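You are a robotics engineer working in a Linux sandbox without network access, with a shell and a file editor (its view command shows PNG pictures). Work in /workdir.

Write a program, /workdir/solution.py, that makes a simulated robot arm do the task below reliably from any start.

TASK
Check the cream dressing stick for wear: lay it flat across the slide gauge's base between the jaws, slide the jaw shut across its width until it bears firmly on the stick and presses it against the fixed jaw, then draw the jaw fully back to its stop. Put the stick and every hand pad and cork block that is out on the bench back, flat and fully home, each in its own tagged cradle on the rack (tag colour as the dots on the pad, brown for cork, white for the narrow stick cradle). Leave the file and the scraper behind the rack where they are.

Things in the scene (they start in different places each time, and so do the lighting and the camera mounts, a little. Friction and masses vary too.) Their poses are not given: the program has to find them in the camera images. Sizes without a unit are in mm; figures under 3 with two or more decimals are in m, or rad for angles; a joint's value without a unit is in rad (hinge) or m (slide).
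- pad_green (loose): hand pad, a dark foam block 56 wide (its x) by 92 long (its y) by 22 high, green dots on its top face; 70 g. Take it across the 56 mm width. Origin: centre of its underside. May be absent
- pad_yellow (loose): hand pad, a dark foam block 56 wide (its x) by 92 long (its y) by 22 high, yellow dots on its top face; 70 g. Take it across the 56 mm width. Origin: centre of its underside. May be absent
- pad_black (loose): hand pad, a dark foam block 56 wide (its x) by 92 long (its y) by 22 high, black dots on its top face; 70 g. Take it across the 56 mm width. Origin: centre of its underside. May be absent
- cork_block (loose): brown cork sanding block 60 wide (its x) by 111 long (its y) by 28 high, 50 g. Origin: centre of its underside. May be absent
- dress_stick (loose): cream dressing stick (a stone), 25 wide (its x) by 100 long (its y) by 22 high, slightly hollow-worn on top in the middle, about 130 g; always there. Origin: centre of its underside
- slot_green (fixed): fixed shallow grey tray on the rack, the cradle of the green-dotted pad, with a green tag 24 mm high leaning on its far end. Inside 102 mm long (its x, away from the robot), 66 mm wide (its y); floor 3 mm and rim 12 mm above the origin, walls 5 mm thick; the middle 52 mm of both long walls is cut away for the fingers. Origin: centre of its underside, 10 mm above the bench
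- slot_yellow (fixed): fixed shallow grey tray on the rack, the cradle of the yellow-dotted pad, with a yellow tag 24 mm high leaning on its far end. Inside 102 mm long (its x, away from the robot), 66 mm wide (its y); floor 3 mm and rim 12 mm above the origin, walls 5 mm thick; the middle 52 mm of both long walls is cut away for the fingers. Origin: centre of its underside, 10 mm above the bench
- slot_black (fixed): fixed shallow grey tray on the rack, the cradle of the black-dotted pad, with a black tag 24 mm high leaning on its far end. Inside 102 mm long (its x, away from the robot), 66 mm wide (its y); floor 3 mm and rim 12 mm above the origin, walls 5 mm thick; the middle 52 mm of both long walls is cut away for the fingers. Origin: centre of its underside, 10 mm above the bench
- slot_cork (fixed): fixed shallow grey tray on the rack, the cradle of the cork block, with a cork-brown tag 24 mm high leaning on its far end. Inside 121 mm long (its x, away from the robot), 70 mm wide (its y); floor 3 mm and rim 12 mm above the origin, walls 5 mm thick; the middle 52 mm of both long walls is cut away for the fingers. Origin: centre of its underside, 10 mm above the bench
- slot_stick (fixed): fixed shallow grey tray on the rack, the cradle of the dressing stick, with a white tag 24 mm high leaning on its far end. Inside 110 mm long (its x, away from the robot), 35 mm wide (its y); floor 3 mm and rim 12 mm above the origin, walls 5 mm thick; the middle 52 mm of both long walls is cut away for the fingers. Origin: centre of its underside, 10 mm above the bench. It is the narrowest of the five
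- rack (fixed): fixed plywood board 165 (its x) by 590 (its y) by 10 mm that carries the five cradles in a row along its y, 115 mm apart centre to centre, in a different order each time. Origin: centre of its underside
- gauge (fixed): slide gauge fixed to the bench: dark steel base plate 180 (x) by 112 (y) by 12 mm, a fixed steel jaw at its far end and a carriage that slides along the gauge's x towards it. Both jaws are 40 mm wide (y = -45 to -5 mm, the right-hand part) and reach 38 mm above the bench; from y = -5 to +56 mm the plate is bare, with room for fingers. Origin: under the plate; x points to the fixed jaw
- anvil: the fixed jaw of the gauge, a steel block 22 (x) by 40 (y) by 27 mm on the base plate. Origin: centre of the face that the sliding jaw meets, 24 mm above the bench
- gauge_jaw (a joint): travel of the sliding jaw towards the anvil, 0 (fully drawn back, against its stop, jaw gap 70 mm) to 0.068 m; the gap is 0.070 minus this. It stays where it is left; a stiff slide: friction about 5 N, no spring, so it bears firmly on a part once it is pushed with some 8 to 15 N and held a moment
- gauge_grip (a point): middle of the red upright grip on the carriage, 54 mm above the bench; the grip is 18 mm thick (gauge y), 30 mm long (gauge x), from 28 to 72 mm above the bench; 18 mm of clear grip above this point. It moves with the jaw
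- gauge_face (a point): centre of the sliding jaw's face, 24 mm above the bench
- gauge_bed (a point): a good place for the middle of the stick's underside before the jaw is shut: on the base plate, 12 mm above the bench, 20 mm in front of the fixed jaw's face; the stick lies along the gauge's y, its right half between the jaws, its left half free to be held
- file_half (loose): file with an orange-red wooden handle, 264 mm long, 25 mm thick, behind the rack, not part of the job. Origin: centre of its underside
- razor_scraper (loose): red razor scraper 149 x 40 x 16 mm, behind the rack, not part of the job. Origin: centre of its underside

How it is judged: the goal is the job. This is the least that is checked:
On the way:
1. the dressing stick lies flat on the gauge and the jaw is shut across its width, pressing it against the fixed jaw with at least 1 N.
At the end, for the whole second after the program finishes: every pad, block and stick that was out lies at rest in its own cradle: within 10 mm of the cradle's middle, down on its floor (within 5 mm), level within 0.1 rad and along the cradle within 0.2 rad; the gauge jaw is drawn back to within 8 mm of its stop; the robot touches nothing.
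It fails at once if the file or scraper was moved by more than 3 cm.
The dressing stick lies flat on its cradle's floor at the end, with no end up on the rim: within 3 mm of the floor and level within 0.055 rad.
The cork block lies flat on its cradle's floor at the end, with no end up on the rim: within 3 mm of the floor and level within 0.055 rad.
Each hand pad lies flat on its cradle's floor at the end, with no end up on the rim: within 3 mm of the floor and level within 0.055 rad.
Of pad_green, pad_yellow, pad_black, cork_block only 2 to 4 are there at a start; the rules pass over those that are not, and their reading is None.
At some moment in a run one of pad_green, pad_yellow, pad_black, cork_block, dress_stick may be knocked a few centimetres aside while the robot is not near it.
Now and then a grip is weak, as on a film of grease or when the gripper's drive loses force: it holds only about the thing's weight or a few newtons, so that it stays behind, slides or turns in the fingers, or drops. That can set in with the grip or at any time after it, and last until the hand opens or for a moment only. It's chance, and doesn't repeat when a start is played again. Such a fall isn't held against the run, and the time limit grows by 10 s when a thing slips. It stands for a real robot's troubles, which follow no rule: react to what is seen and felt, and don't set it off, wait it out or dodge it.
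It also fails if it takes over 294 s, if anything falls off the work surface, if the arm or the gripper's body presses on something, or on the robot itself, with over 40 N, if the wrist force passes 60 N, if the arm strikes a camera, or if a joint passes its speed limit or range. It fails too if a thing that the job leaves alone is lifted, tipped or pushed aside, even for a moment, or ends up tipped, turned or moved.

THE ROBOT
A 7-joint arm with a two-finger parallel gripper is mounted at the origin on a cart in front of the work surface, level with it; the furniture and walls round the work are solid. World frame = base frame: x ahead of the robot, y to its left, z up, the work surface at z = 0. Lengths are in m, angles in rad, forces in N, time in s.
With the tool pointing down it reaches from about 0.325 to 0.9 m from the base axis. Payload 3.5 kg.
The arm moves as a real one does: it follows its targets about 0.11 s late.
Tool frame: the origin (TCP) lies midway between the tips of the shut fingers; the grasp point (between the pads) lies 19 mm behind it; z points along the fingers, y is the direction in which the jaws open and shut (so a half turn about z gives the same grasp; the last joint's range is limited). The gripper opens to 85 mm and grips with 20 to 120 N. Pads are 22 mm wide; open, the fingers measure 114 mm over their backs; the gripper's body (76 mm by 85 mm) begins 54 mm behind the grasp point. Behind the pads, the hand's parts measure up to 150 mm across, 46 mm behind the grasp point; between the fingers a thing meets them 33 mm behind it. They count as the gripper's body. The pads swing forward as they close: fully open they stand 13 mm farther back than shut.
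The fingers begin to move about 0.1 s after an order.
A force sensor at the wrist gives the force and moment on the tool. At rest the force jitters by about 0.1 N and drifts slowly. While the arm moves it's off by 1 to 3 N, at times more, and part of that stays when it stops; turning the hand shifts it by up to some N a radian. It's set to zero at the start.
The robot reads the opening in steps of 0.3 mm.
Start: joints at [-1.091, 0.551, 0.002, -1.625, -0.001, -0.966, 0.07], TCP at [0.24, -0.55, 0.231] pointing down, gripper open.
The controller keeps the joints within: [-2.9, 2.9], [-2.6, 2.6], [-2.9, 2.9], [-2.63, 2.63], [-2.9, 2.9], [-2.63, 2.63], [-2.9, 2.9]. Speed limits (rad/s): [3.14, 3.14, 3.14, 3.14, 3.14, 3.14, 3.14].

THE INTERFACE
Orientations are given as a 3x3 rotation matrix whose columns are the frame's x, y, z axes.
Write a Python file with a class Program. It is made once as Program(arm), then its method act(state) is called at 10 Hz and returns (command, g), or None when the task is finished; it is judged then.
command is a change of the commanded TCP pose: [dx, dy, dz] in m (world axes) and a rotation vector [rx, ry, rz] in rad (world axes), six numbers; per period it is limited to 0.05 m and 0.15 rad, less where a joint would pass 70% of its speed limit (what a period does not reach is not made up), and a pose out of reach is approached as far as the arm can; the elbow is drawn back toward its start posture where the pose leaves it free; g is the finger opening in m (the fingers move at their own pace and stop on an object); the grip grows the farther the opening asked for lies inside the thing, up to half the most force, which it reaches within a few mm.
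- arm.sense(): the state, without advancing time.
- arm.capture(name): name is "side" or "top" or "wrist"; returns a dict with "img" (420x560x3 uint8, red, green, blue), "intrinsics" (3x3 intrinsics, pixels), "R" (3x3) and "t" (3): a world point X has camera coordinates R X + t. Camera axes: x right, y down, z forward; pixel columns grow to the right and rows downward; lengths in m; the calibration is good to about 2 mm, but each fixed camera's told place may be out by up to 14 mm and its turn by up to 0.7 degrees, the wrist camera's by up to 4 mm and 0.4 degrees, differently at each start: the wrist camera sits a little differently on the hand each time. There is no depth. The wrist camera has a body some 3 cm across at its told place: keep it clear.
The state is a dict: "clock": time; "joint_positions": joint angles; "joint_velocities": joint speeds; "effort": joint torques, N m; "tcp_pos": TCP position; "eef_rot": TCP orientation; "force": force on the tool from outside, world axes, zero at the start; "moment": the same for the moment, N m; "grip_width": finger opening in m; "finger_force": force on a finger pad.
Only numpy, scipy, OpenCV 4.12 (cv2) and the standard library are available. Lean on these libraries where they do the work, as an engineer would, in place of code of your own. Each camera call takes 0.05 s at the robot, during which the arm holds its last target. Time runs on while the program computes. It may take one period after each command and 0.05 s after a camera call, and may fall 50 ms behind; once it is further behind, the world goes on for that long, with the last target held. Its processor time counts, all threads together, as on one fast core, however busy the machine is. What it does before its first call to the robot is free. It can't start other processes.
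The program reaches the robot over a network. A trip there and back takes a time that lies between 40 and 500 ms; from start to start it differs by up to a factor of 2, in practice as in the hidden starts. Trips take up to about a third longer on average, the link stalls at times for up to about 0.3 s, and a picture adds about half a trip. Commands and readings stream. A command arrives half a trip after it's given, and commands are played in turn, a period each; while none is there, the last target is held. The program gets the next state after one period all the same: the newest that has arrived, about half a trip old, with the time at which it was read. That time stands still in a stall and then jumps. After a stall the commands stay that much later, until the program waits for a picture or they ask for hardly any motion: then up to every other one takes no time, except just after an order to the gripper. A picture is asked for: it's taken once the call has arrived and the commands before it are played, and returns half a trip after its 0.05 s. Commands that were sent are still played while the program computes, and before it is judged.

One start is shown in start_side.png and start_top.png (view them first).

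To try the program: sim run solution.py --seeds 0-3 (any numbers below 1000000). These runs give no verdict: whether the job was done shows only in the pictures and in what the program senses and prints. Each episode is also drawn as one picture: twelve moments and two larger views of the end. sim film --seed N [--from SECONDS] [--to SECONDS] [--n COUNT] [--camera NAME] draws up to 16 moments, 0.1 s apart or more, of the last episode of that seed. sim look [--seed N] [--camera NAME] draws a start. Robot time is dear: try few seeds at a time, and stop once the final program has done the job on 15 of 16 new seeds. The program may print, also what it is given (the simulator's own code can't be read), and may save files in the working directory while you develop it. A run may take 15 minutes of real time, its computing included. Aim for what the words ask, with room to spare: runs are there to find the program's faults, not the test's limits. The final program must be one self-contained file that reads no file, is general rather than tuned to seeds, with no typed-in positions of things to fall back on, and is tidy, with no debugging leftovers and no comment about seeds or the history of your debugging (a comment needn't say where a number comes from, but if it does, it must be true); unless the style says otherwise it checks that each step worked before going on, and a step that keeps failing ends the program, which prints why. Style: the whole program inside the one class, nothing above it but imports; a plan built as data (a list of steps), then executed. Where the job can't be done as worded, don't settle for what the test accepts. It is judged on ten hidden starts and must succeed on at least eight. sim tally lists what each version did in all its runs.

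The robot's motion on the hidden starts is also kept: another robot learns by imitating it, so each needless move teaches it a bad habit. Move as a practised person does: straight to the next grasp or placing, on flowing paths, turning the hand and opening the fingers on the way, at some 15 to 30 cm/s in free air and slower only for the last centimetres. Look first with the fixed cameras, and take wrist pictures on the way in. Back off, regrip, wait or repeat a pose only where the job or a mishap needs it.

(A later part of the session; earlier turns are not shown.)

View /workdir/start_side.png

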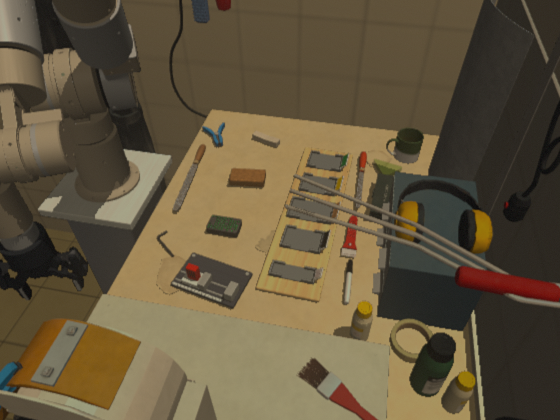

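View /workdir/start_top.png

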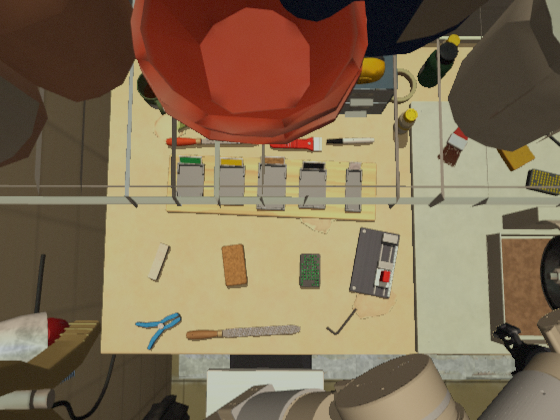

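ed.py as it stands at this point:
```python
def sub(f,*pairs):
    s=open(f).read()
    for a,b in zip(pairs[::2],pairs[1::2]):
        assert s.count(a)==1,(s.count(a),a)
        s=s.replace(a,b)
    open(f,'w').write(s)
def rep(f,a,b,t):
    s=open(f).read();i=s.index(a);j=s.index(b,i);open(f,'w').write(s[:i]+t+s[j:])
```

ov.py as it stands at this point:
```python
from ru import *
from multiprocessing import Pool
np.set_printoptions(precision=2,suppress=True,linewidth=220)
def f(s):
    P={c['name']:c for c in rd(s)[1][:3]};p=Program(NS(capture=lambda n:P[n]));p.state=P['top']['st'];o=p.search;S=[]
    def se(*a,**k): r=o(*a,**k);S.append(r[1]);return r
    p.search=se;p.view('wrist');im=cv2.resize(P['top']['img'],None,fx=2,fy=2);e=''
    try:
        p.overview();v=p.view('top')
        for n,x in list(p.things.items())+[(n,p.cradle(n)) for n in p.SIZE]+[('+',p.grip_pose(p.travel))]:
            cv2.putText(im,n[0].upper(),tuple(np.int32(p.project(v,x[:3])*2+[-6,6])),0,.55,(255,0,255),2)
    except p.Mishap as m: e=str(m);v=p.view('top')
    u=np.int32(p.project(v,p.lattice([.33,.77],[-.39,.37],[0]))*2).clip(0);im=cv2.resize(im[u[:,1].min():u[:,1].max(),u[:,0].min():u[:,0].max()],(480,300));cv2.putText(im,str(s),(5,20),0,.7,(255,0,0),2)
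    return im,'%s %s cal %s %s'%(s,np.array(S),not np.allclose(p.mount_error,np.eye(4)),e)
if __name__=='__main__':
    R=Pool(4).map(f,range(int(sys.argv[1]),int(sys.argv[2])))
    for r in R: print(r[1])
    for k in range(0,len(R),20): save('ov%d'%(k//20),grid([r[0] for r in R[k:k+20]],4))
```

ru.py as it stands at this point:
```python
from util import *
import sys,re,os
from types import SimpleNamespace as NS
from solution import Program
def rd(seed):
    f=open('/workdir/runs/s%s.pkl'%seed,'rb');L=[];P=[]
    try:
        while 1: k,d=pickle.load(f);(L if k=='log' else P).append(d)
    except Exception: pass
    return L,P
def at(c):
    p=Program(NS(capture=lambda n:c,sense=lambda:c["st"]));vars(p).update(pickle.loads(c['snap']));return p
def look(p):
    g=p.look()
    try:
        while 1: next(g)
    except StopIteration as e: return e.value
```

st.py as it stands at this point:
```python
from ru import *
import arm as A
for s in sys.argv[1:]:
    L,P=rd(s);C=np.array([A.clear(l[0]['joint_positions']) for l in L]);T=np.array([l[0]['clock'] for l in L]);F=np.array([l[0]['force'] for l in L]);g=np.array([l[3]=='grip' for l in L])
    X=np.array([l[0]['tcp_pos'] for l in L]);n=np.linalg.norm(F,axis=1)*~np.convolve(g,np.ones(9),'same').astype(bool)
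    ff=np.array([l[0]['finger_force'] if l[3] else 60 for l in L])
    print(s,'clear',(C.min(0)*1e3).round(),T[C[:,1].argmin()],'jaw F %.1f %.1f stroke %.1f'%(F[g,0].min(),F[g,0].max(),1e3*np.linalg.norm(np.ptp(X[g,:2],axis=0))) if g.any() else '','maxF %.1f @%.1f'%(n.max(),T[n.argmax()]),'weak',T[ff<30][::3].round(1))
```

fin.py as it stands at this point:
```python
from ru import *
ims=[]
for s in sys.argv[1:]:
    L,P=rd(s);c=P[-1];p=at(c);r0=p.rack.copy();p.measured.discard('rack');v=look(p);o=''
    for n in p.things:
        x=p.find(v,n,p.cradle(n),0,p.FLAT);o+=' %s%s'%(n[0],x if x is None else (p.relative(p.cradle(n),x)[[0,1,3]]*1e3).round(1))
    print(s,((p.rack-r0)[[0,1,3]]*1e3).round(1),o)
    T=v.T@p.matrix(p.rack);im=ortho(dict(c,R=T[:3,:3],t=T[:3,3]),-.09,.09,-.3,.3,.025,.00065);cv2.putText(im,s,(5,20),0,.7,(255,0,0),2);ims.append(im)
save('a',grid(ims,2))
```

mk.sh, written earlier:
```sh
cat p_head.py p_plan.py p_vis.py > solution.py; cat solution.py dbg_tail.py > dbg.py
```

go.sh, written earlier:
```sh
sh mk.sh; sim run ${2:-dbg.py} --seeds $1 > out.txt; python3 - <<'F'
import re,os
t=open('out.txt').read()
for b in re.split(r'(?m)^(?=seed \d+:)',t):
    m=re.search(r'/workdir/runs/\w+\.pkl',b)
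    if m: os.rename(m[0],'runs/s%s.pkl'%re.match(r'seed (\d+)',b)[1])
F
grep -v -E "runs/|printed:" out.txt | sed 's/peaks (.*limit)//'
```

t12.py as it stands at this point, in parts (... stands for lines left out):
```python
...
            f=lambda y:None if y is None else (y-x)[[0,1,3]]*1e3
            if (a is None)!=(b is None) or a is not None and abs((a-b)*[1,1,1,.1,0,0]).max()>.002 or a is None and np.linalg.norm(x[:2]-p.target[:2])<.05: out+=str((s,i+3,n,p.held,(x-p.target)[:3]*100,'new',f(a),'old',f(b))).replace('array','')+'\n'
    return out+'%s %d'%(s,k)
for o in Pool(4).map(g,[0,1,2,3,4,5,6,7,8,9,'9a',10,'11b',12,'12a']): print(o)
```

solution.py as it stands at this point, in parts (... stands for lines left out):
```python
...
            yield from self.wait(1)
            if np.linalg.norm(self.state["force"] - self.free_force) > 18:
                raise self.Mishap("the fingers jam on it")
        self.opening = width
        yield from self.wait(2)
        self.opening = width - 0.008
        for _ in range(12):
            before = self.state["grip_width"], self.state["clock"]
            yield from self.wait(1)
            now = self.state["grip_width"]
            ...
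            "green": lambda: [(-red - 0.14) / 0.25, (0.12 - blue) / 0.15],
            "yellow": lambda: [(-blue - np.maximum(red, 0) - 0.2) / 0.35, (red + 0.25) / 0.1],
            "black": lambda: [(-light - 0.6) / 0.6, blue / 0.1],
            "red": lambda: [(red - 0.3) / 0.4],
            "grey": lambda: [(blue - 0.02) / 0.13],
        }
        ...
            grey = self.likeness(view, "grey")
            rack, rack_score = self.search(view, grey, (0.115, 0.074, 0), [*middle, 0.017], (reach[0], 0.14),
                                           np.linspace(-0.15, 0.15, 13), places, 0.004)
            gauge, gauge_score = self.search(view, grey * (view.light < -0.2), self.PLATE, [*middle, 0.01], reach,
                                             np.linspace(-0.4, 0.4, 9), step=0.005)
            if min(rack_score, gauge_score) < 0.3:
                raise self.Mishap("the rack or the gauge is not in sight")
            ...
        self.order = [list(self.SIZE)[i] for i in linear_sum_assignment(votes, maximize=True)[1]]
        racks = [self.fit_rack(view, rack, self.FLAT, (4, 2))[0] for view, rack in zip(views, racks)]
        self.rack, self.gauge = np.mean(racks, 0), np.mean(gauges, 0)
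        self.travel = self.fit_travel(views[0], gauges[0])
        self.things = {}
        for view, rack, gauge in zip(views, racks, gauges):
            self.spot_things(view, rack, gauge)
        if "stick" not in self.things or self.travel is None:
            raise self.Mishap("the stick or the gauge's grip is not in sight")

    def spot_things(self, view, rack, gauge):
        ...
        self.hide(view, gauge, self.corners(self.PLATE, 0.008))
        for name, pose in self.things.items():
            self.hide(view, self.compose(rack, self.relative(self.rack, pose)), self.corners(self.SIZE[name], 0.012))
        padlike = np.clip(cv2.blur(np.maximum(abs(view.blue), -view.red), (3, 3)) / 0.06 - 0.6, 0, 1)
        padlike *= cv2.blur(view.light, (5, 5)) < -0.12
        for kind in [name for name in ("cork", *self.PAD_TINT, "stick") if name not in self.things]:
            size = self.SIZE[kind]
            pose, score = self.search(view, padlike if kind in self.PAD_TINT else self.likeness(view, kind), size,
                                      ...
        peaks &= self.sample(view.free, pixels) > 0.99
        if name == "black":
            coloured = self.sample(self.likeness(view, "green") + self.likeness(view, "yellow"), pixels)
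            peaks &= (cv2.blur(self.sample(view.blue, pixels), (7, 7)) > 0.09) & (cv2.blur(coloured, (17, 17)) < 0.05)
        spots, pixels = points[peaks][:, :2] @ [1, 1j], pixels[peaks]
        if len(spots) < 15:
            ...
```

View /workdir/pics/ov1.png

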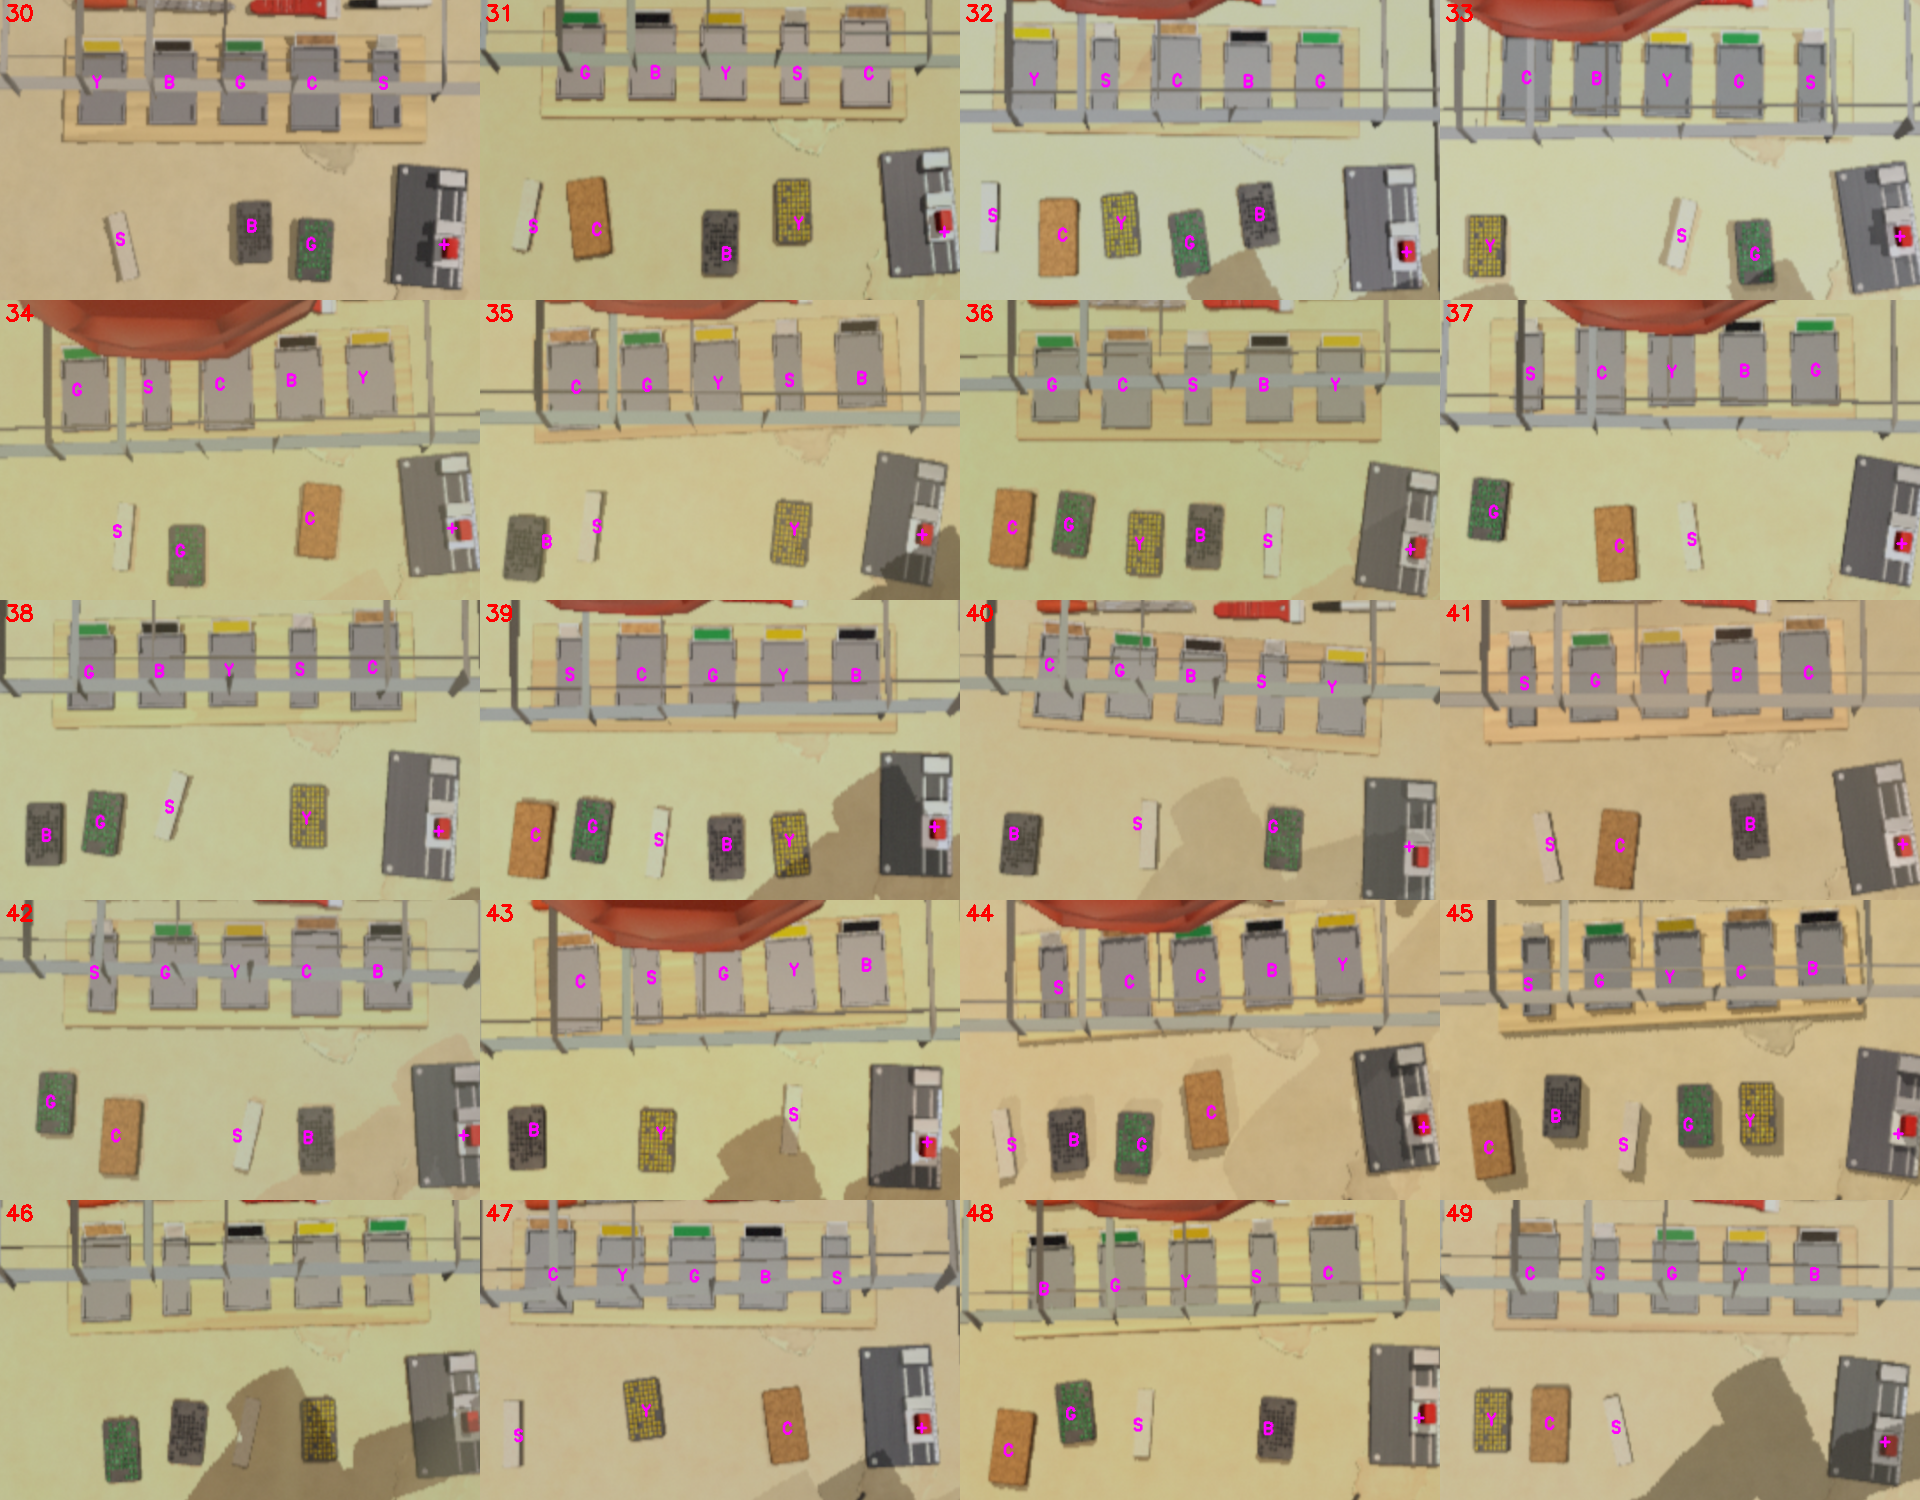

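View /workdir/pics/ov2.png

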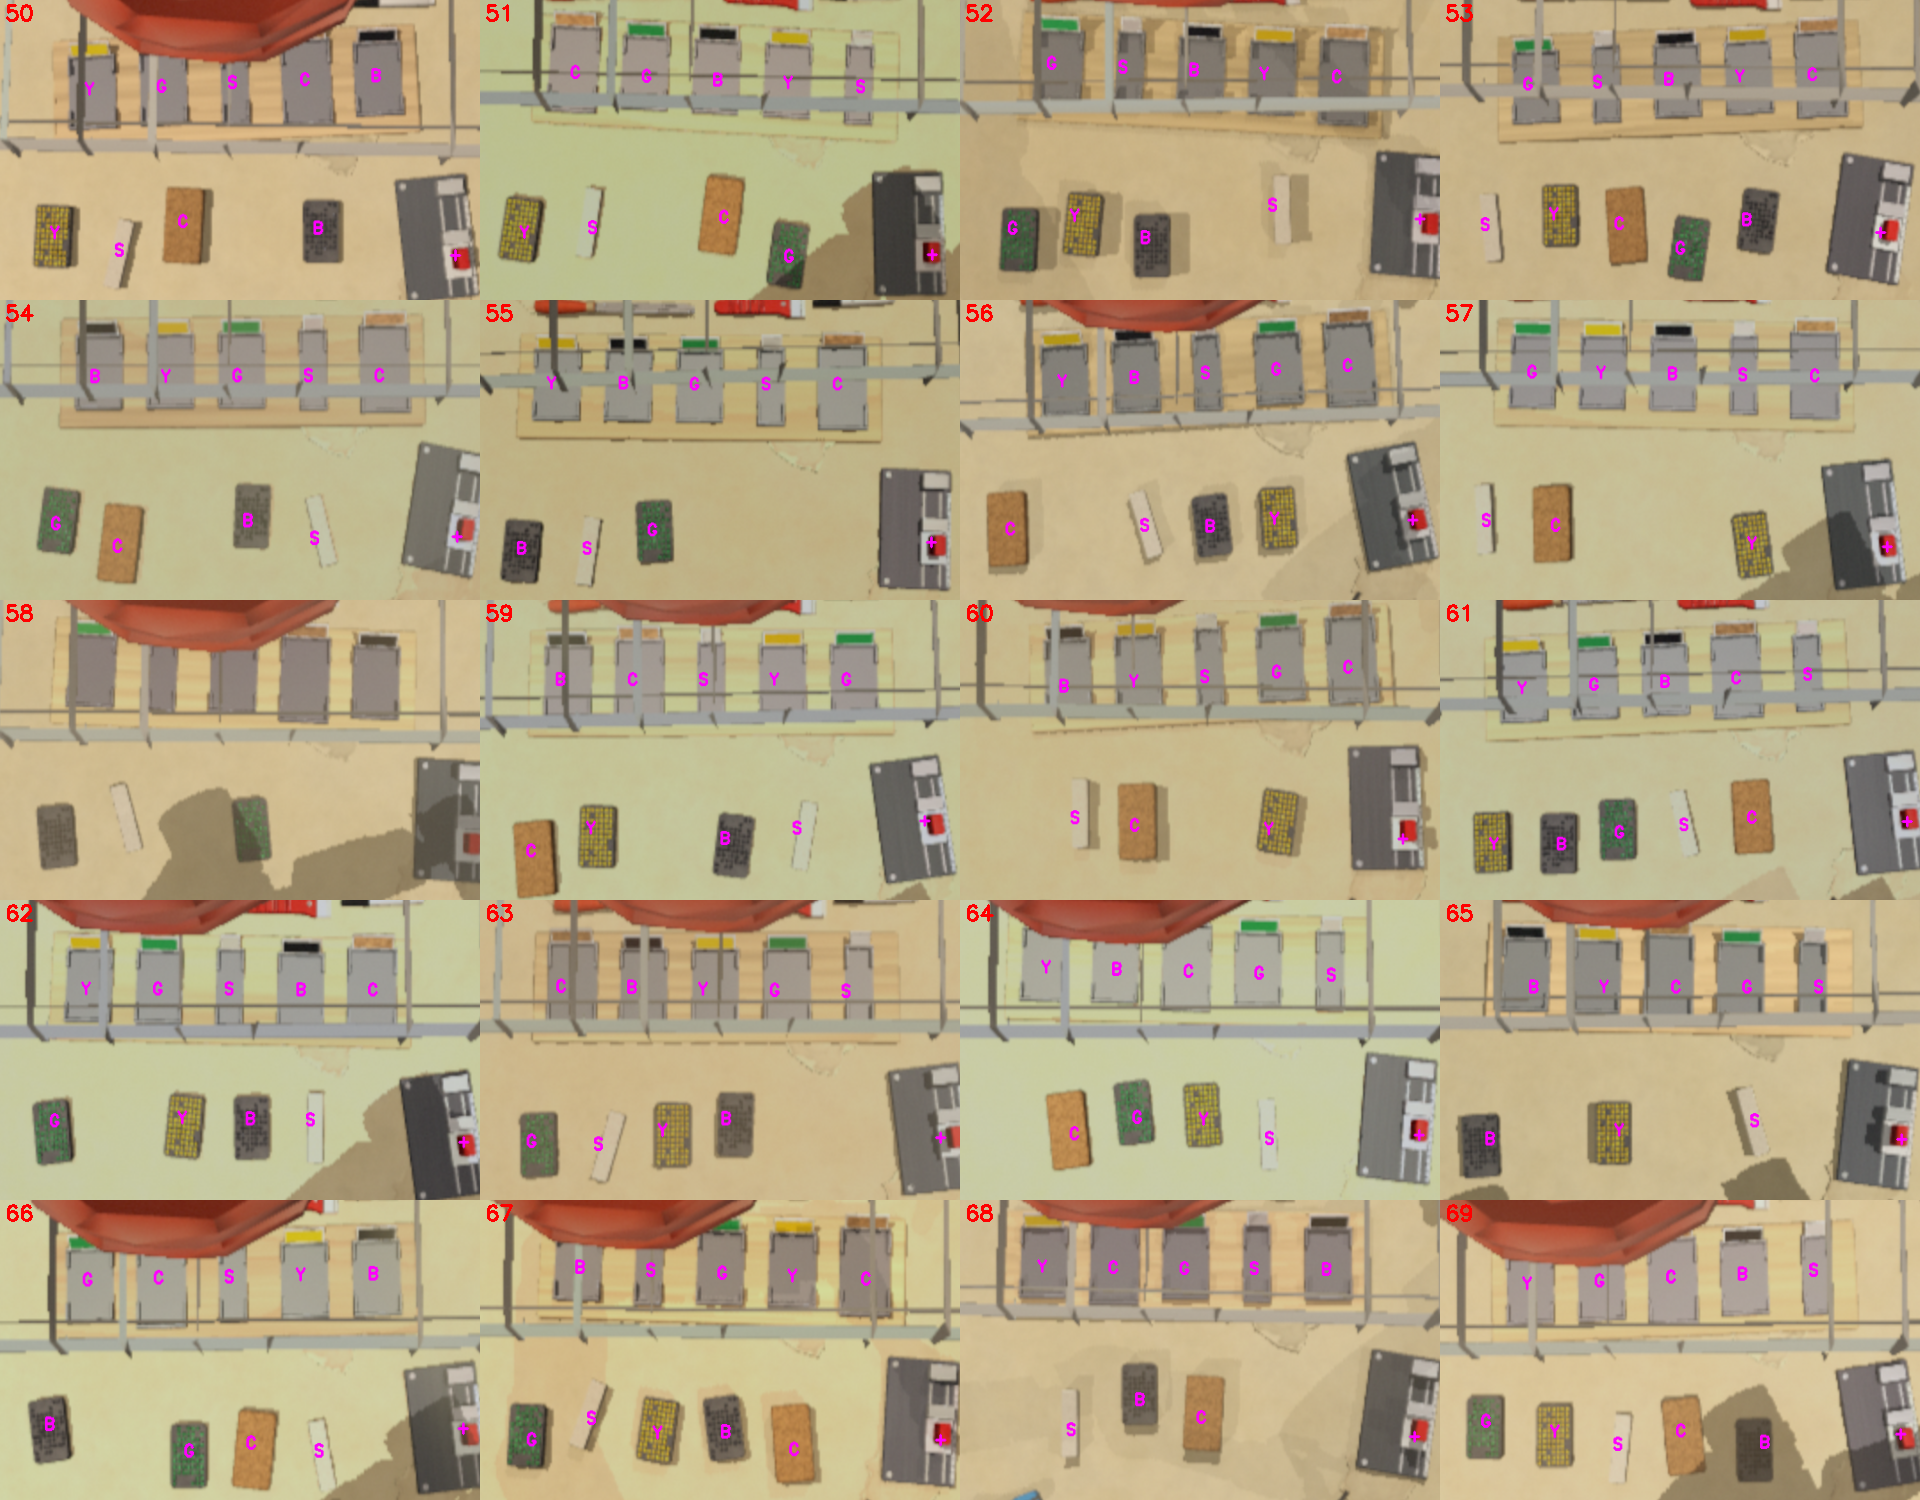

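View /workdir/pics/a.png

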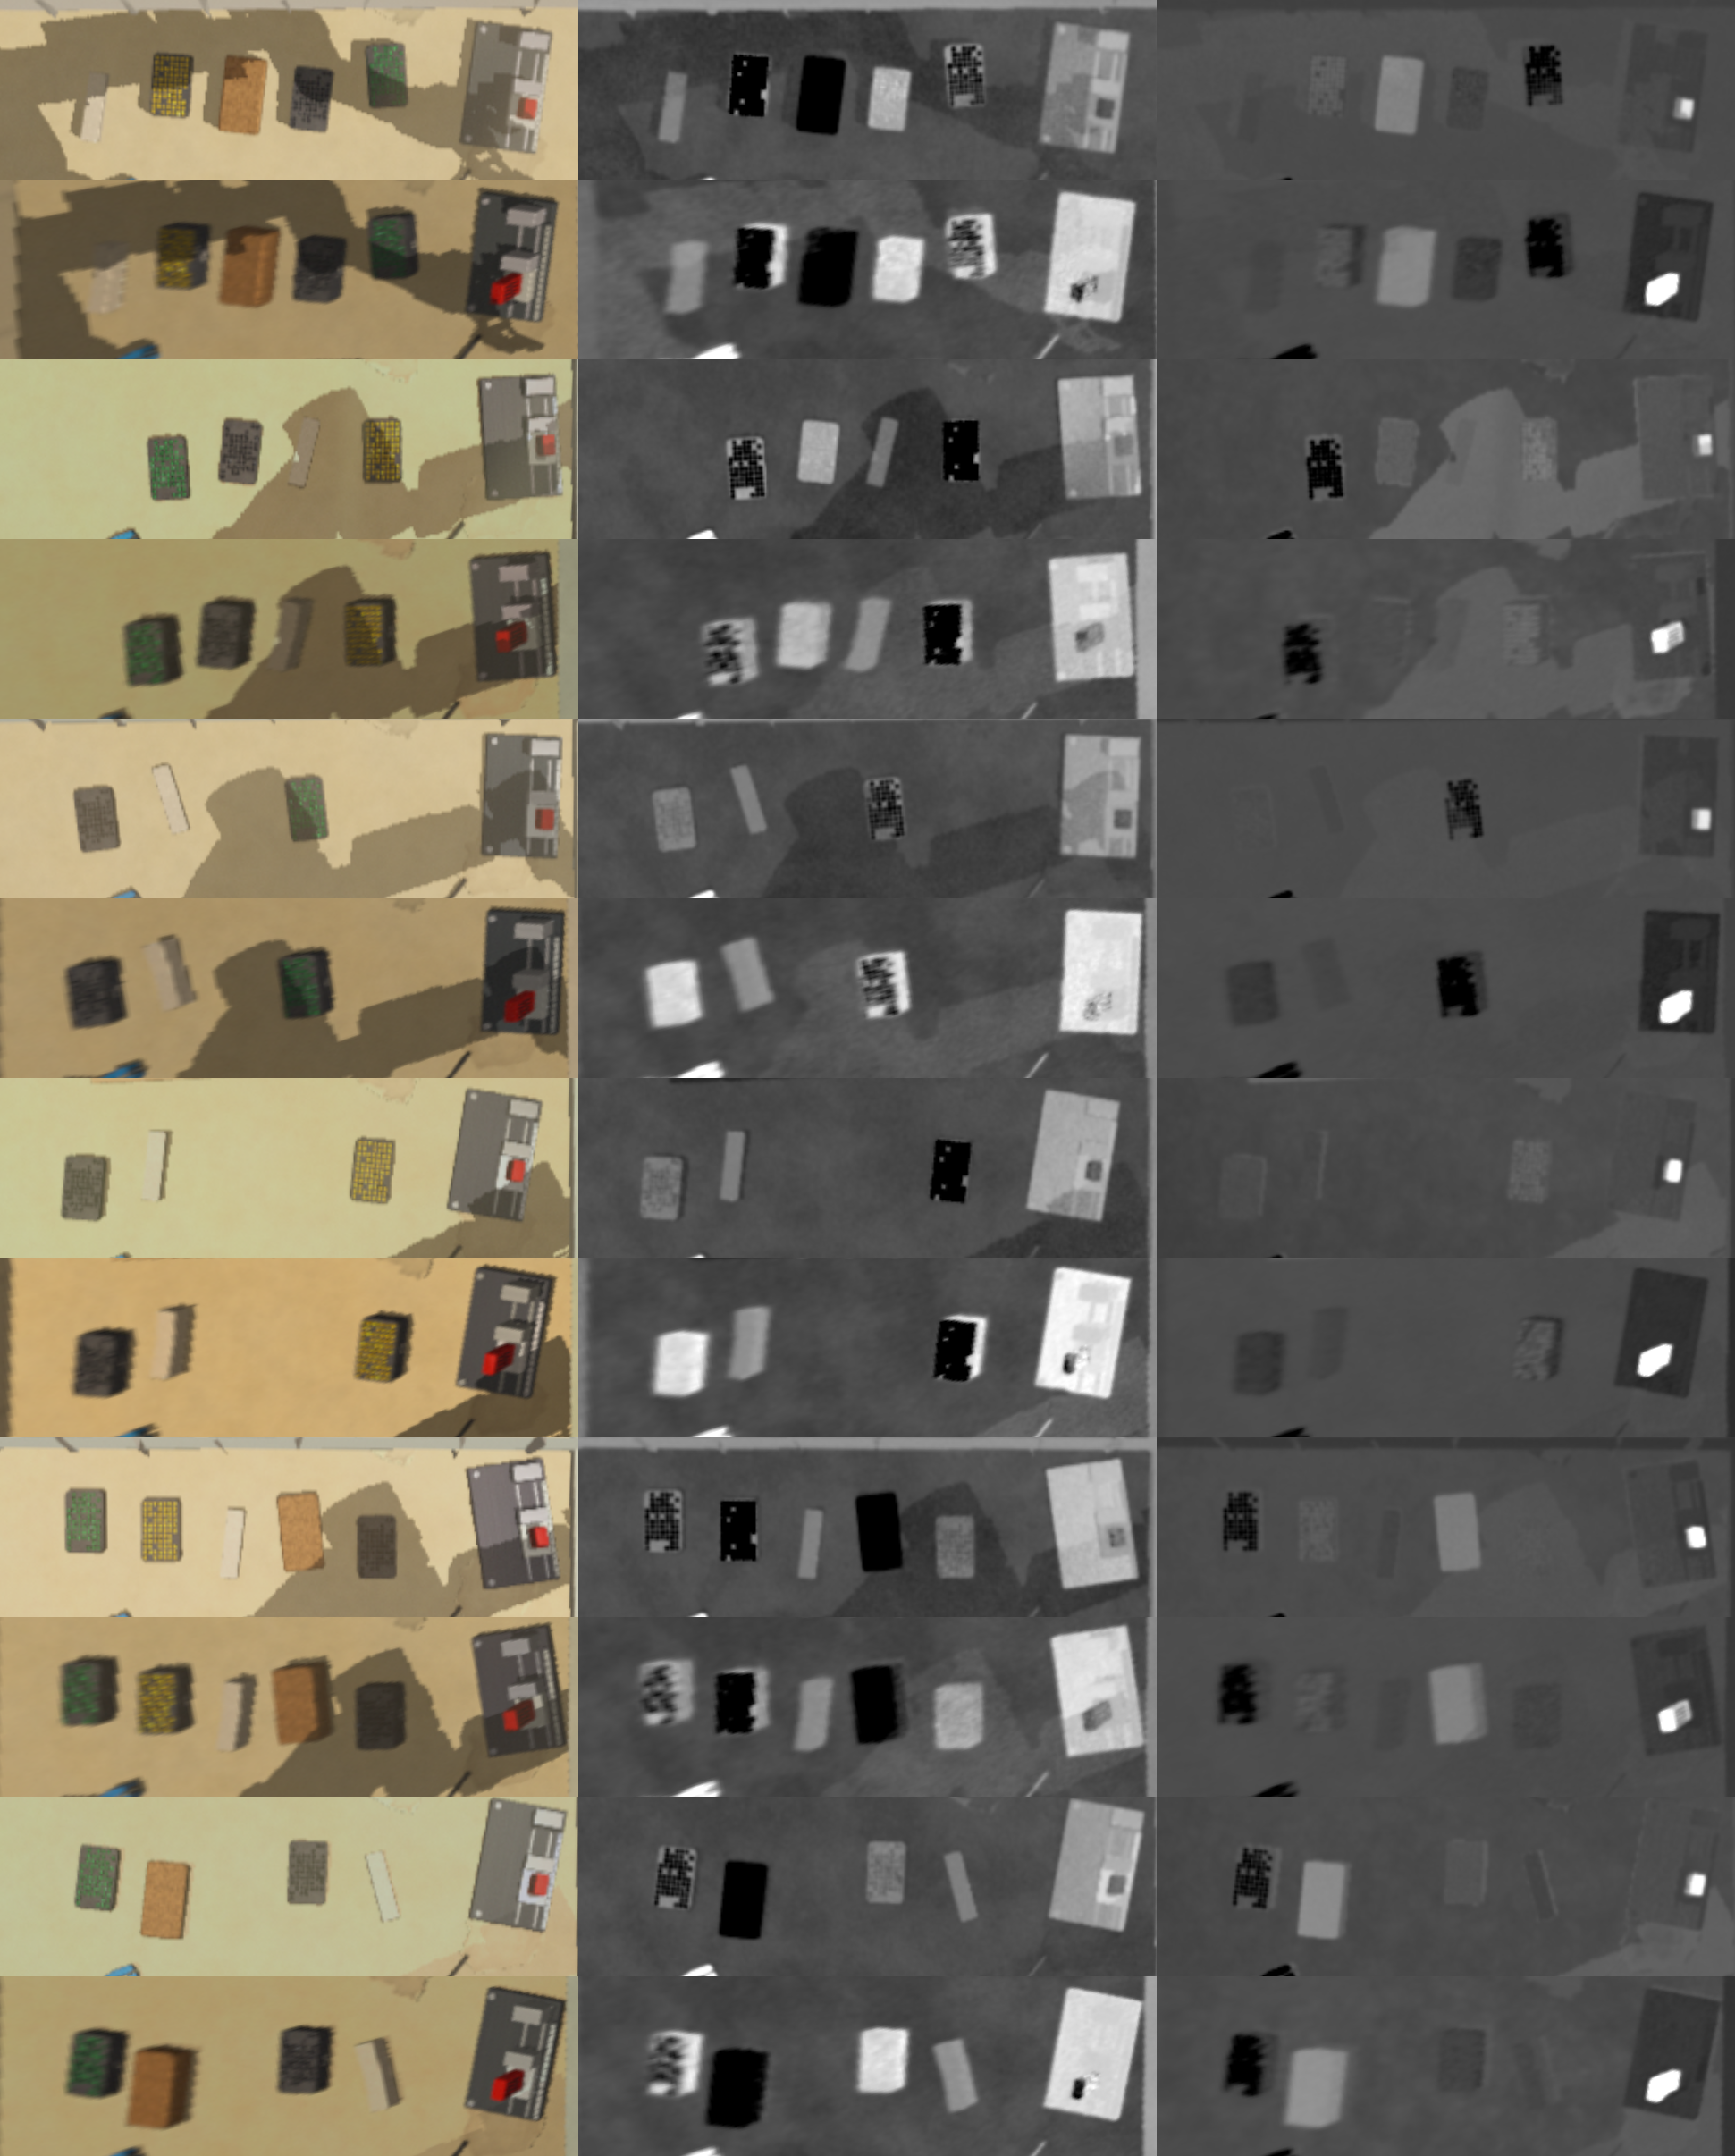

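```bash
cd /workdir && export OMP_NUM_THREADS=1; cp solution.py old.py; cat > e12.py <<'E'
from ed import *
sub('p_vis.py','''            gauge, gauge_score = self.search(view, grey * (view.light < -0.2), self.PLATE, [*middle, 0.01], reach,
''','''            steel = grey * (0.8 + 0.2 * (view.light < -0.2))
            gauge, gauge_score = self.search(view, steel, self.PLATE, [*middle, 0.01], reach,
''','[(red - 0.3) / 0.4]','[(red - 0.2) / 0.3]',
'''        self.travel = self.fit_travel(views[0], gauges[0])
        self.things = {}
        for view, rack, gauge in zip(views, racks, gauges):
''','''        for view, rack, gauge in zip(views, racks, gauges):
            if self.travel is None:
                self.travel = self.fit_travel(view, gauge)
''','''        padlike = np.clip(cv2.blur(np.maximum(abs(view.blue), -view.red), (3, 3)) / 0.06 - 0.6, 0, 1)
        padlike *= cv2.blur(view.light, (5, 5)) < -0.12
''','''        tinted = cv2.blur(np.max([1.4 * view.blue, -0.6 * view.blue, -view.red], 0), (3, 3))
        padlike = np.clip(tinted / 0.06 - 0.6, 0, 1) * (cv2.blur(view.light, (5, 5)) < -0.12)
''','(7, 7)) > 0.09)','(7, 7)) > 0.02)')
sub('p_plan.py','''        self.opening = width
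        yield from self.wait(2)
        self.opening = width - 0.008
''','''        self.opening = width + 0.001
        yield from self.wait(2)
        for squeeze in (0.001, 0.003, 0.008):      # the hand rises as the pads swing forward
            self.opening = width - squeeze
            yield self.command(self.target + self.pose(z=0.0004))
''')
E
python3 e12.py; sh mk.sh; python3 ov.py 0 70 > o.txt; grep -E "not in|False|0\.[345][0-9]? " o.txt; cat > t20.py <<'E'
from ru import *
import old
for s in range(70):
    P={c['name']:c for c in rd(s)[1][:3]};R=[]
    for C in (Program,old.Program):
        p=C(NS(capture=lambda n:P[n]))
        try:p.overview();R.append(p)
        except Exception as e: print(s,C,e)
    if len(R)==2:
        a,b=R
        if a.things.keys()!=b.things.keys() or max(abs(a.things[n]-b.things[n])[:2].max() for n in a.things)>.008 or abs(a.gauge-b.gauge)[:2].max()>.002 or abs(a.travel-b.travel)>.002: print(s,'differs',a.travel,b.travel)
E
python3 t20.py; sed -i "s/,'11b',12,'12a'/,'11b',12,13,14,15,16,17,21/" t12.py; python3 t12.py | grep new | grep -v "None, 'old', None"; sh go.sh 20,35,46,58,69,19; python3 st.py 20 35 46 58 69 19; python3 fin.py 20 35 46 58 69 19
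```

View /workdir/pics/a.png

```text
5 [0.7  0.87 0.59 0.8  0.23 0.89 0.88 0.27 0.89 0.23 0.23] cal True 
14 [0.67 0.87 0.58 0.78 0.92 0.94 0.91 0.88 0.86] cal True 
15 [0.69 0.83 0.58 0.82 0.89 0.8  0.23 0.23 0.89 0.22 0.22] cal True 
18 [0.67 0.89 0.59 0.74 0.9  0.93 0.88 0.4  0.87 0.24] cal True 
19 [0.68 0.87 0.61 0.82 0.88 0.91 0.87 0.39 0.85 0.23] cal True 
20 [0.72 0.55 0.6  0.79 0.9  0.9  0.86 0.58 0.79] cal True 
27 [0.65 0.89 0.59 0.87 0.91 0.92 0.91 0.9  0.89] cal True 
40 [0.66 0.87 0.59 0.83 0.22 0.9  0.89 0.24 0.81 0.23 0.23] cal True 
42 [0.67 0.85 0.59 0.71 0.9  0.9  0.89 0.24 0.84 0.24] cal True 
46 [0.66 0.77 0.64 0.69 0.25 0.91 0.9  0.87 0.53 0.23] cal True 
47 [0.67 0.89 0.59 0.88 0.9  0.9  0.35 0.35 0.85 0.23 0.23] cal True 
50 [0.72 0.87 0.57 0.81 0.92 0.91 0.9  0.24 0.88 0.23] cal True 
51 [0.67 0.93 0.59 0.87 0.91 0.88 0.88 0.23 0.88 0.24] cal True 
53 [0.67 0.86 0.57 0.75 0.91 0.89 0.89 0.89 0.87] cal True 
55 [0.69 0.87 0.61 0.8  0.22 0.93 0.88 0.3  0.86 0.22 0.23] cal True 
63 [0.66 0.85 0.56 0.8  0.21 0.91 0.9  0.87 0.87 0.23] cal True 
65 [0.57 0.86 0.63 0.81 0.23 0.91 0.87 0.24 0.86 0.25 0.24] cal True 
69 [0.7  0.85 0.6  0.76 0.87 0.9  0.85 0.52 0.85] cal True 
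20 <class 'old.Program'> the rack or the gauge is not in sight
35 differs 0.03113611064933025 0.030397440360942527
46 <class 'old.Program'> the stick or the gauge's grip is not in sight
58 <class 'old.Program'> the stick or the gauge's grip is not in sight
69 differs 0.026622135102179614 0.02642366822102945
seed 20: ran (74.89 s, 1.91 s of it while the program computed)
  : {'wrist_N': 33.99, 'joint_speed': 0.36}
    The jaw bears on the stick at a gap of about 26 mm.
    64.0 s, stow stick: it slipped from the fingers
    Done: the stick is gauged and everything is in its cradle.
seed 35: ran (51.93 s, 1.08 s of it while the program computed)
  : {'wrist_N': 32.4, 'joint_speed': 0.41}
    The jaw bears on the stick at a gap of about 26 mm.
    Done: the stick is gauged and everything is in its cradle.
seed 46: ran (60.49 s, 0.9 s of it while the program computed)
  : {'wrist_N': 29.05, 'joint_speed': 0.37}
    The jaw bears on the stick at a gap of about 25 mm.
    Done: the stick is gauged and everything is in its cradle.
seed 58: ran (55.77 s, 1.01 s of it while the program computed)
  : {'wrist_N': 32.35, 'joint_speed': 0.44}
    The jaw bears on the stick at a gap of about 25 mm.
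    Done: the stick is gauged and everything is in its cradle.
seed 69: ran (62.96 s, 1.12 s of it while the program computed)
  : {'wrist_N': 28.83, 'joint_speed': 0.34}
    The jaw bears on the stick at a gap of about 25 mm.
    Done: the stick is gauged and everything is in its cradle.
seed 19: ran (58.15 s, 0.97 s of it while the program computed)
  : {'wrist_N': 31.54, 'joint_speed': 0.45}
    The jaw bears on the stick at a gap of about 25 mm.
    39.8 s, stow stick: it is not fully home
    Done: the stick is gauged and everything is in its cradle.
seed 19 drawn, picture: /workdir/pics/film_113_19.png
seed 20 drawn, picture: /workdir/pics/film_113_20.png
seed 35 drawn, picture: /workdir/pics/film_113_35.png
seed 46 drawn, picture: /workdir/pics/film_113_46.png
seed 58 drawn, picture: /workdir/pics/film_113_58.png
seed 69 drawn, picture: /workdir/pics/film_113_69.png
6 run
20 clear [83. -0. 75. 83.] 50.5333 jaw F -12.6 9.8 stroke 45.2 maxF 4.7 @49.8 weak [35.1 63.8]
35 clear [ 84.  -0.  66. 134.] 13.3667 jaw F -15.5 5.6 stroke 45.2 maxF 19.8 @43.7 weak []
46 clear [ 92.  17.  93. 169.] 53.0167 jaw F -12.7 8.8 stroke 45.2 maxF 5.0 @18.4 weak []
58 clear [91.  8. 76. 72.] 18.925 jaw F -16.0 4.3 stroke 45.0 maxF 8.0 @32.5 weak []
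69 clear [85.  1. 65. 77.] 42.5167 jaw F -13.6 7.1 stroke 45.3 maxF 3.6 @56.7 weak []
19 clear [83.  7. 73. 72.] 21.9167 jaw F -13.5 9.1 stroke 45.2 maxF 21.7 @4.6 weak [ 4.9  5.2  5.5  5.8  6.1  6.4  6.7  7.2  7.4  7.8 51.2 51.5 51.8 52.1 52.4 52.7 53.2 53.5 53.8]
20 [-0.8  0.4  1.8]  c[  1.3   0.9 -10.6] b[0.1 0.1 3.5] g[ 0.6  0.1 -0.7] y[ 0.4 -0.  -0.9] s[0.5 0.2 4.8]
35 [-0.7  0.2 -0.2]  y[0.3 0.2 3.4] b[-0.9  0.2  1.8] s[ 0.7  0.7 -0.5]
46 [-0.6 -0.1  0. ]  g[-0.   0.  -7.1] b[ 4.7 -3.7 12.6] y[ 0.5 -0.1 -1.7] s[0.4 0.3 8.9]
58 [-0.9 -0.6  0.2]  b[-1.4 -0.7  3.5] g[-0.2 -0.8 -0.5] s[ 0.5  0.2 -2.2]
69 [-0.6 -0.1 -1.1]  c[ 0.6 -0.6  1.4] g[-0.7 -0.9 -0.2] y[-0.6 -1.   0.1] b[ 0.3 -0.4  9.9] s[-0.1  1.2 -9.6]
19 [1.8 0.  0. ]  c[ 1.8 -0.2 -0.3] b[-0.4 -0.7  2.2] y[1.1 0.5 0.6] s[ 0.5  0.2 -6.3]
```

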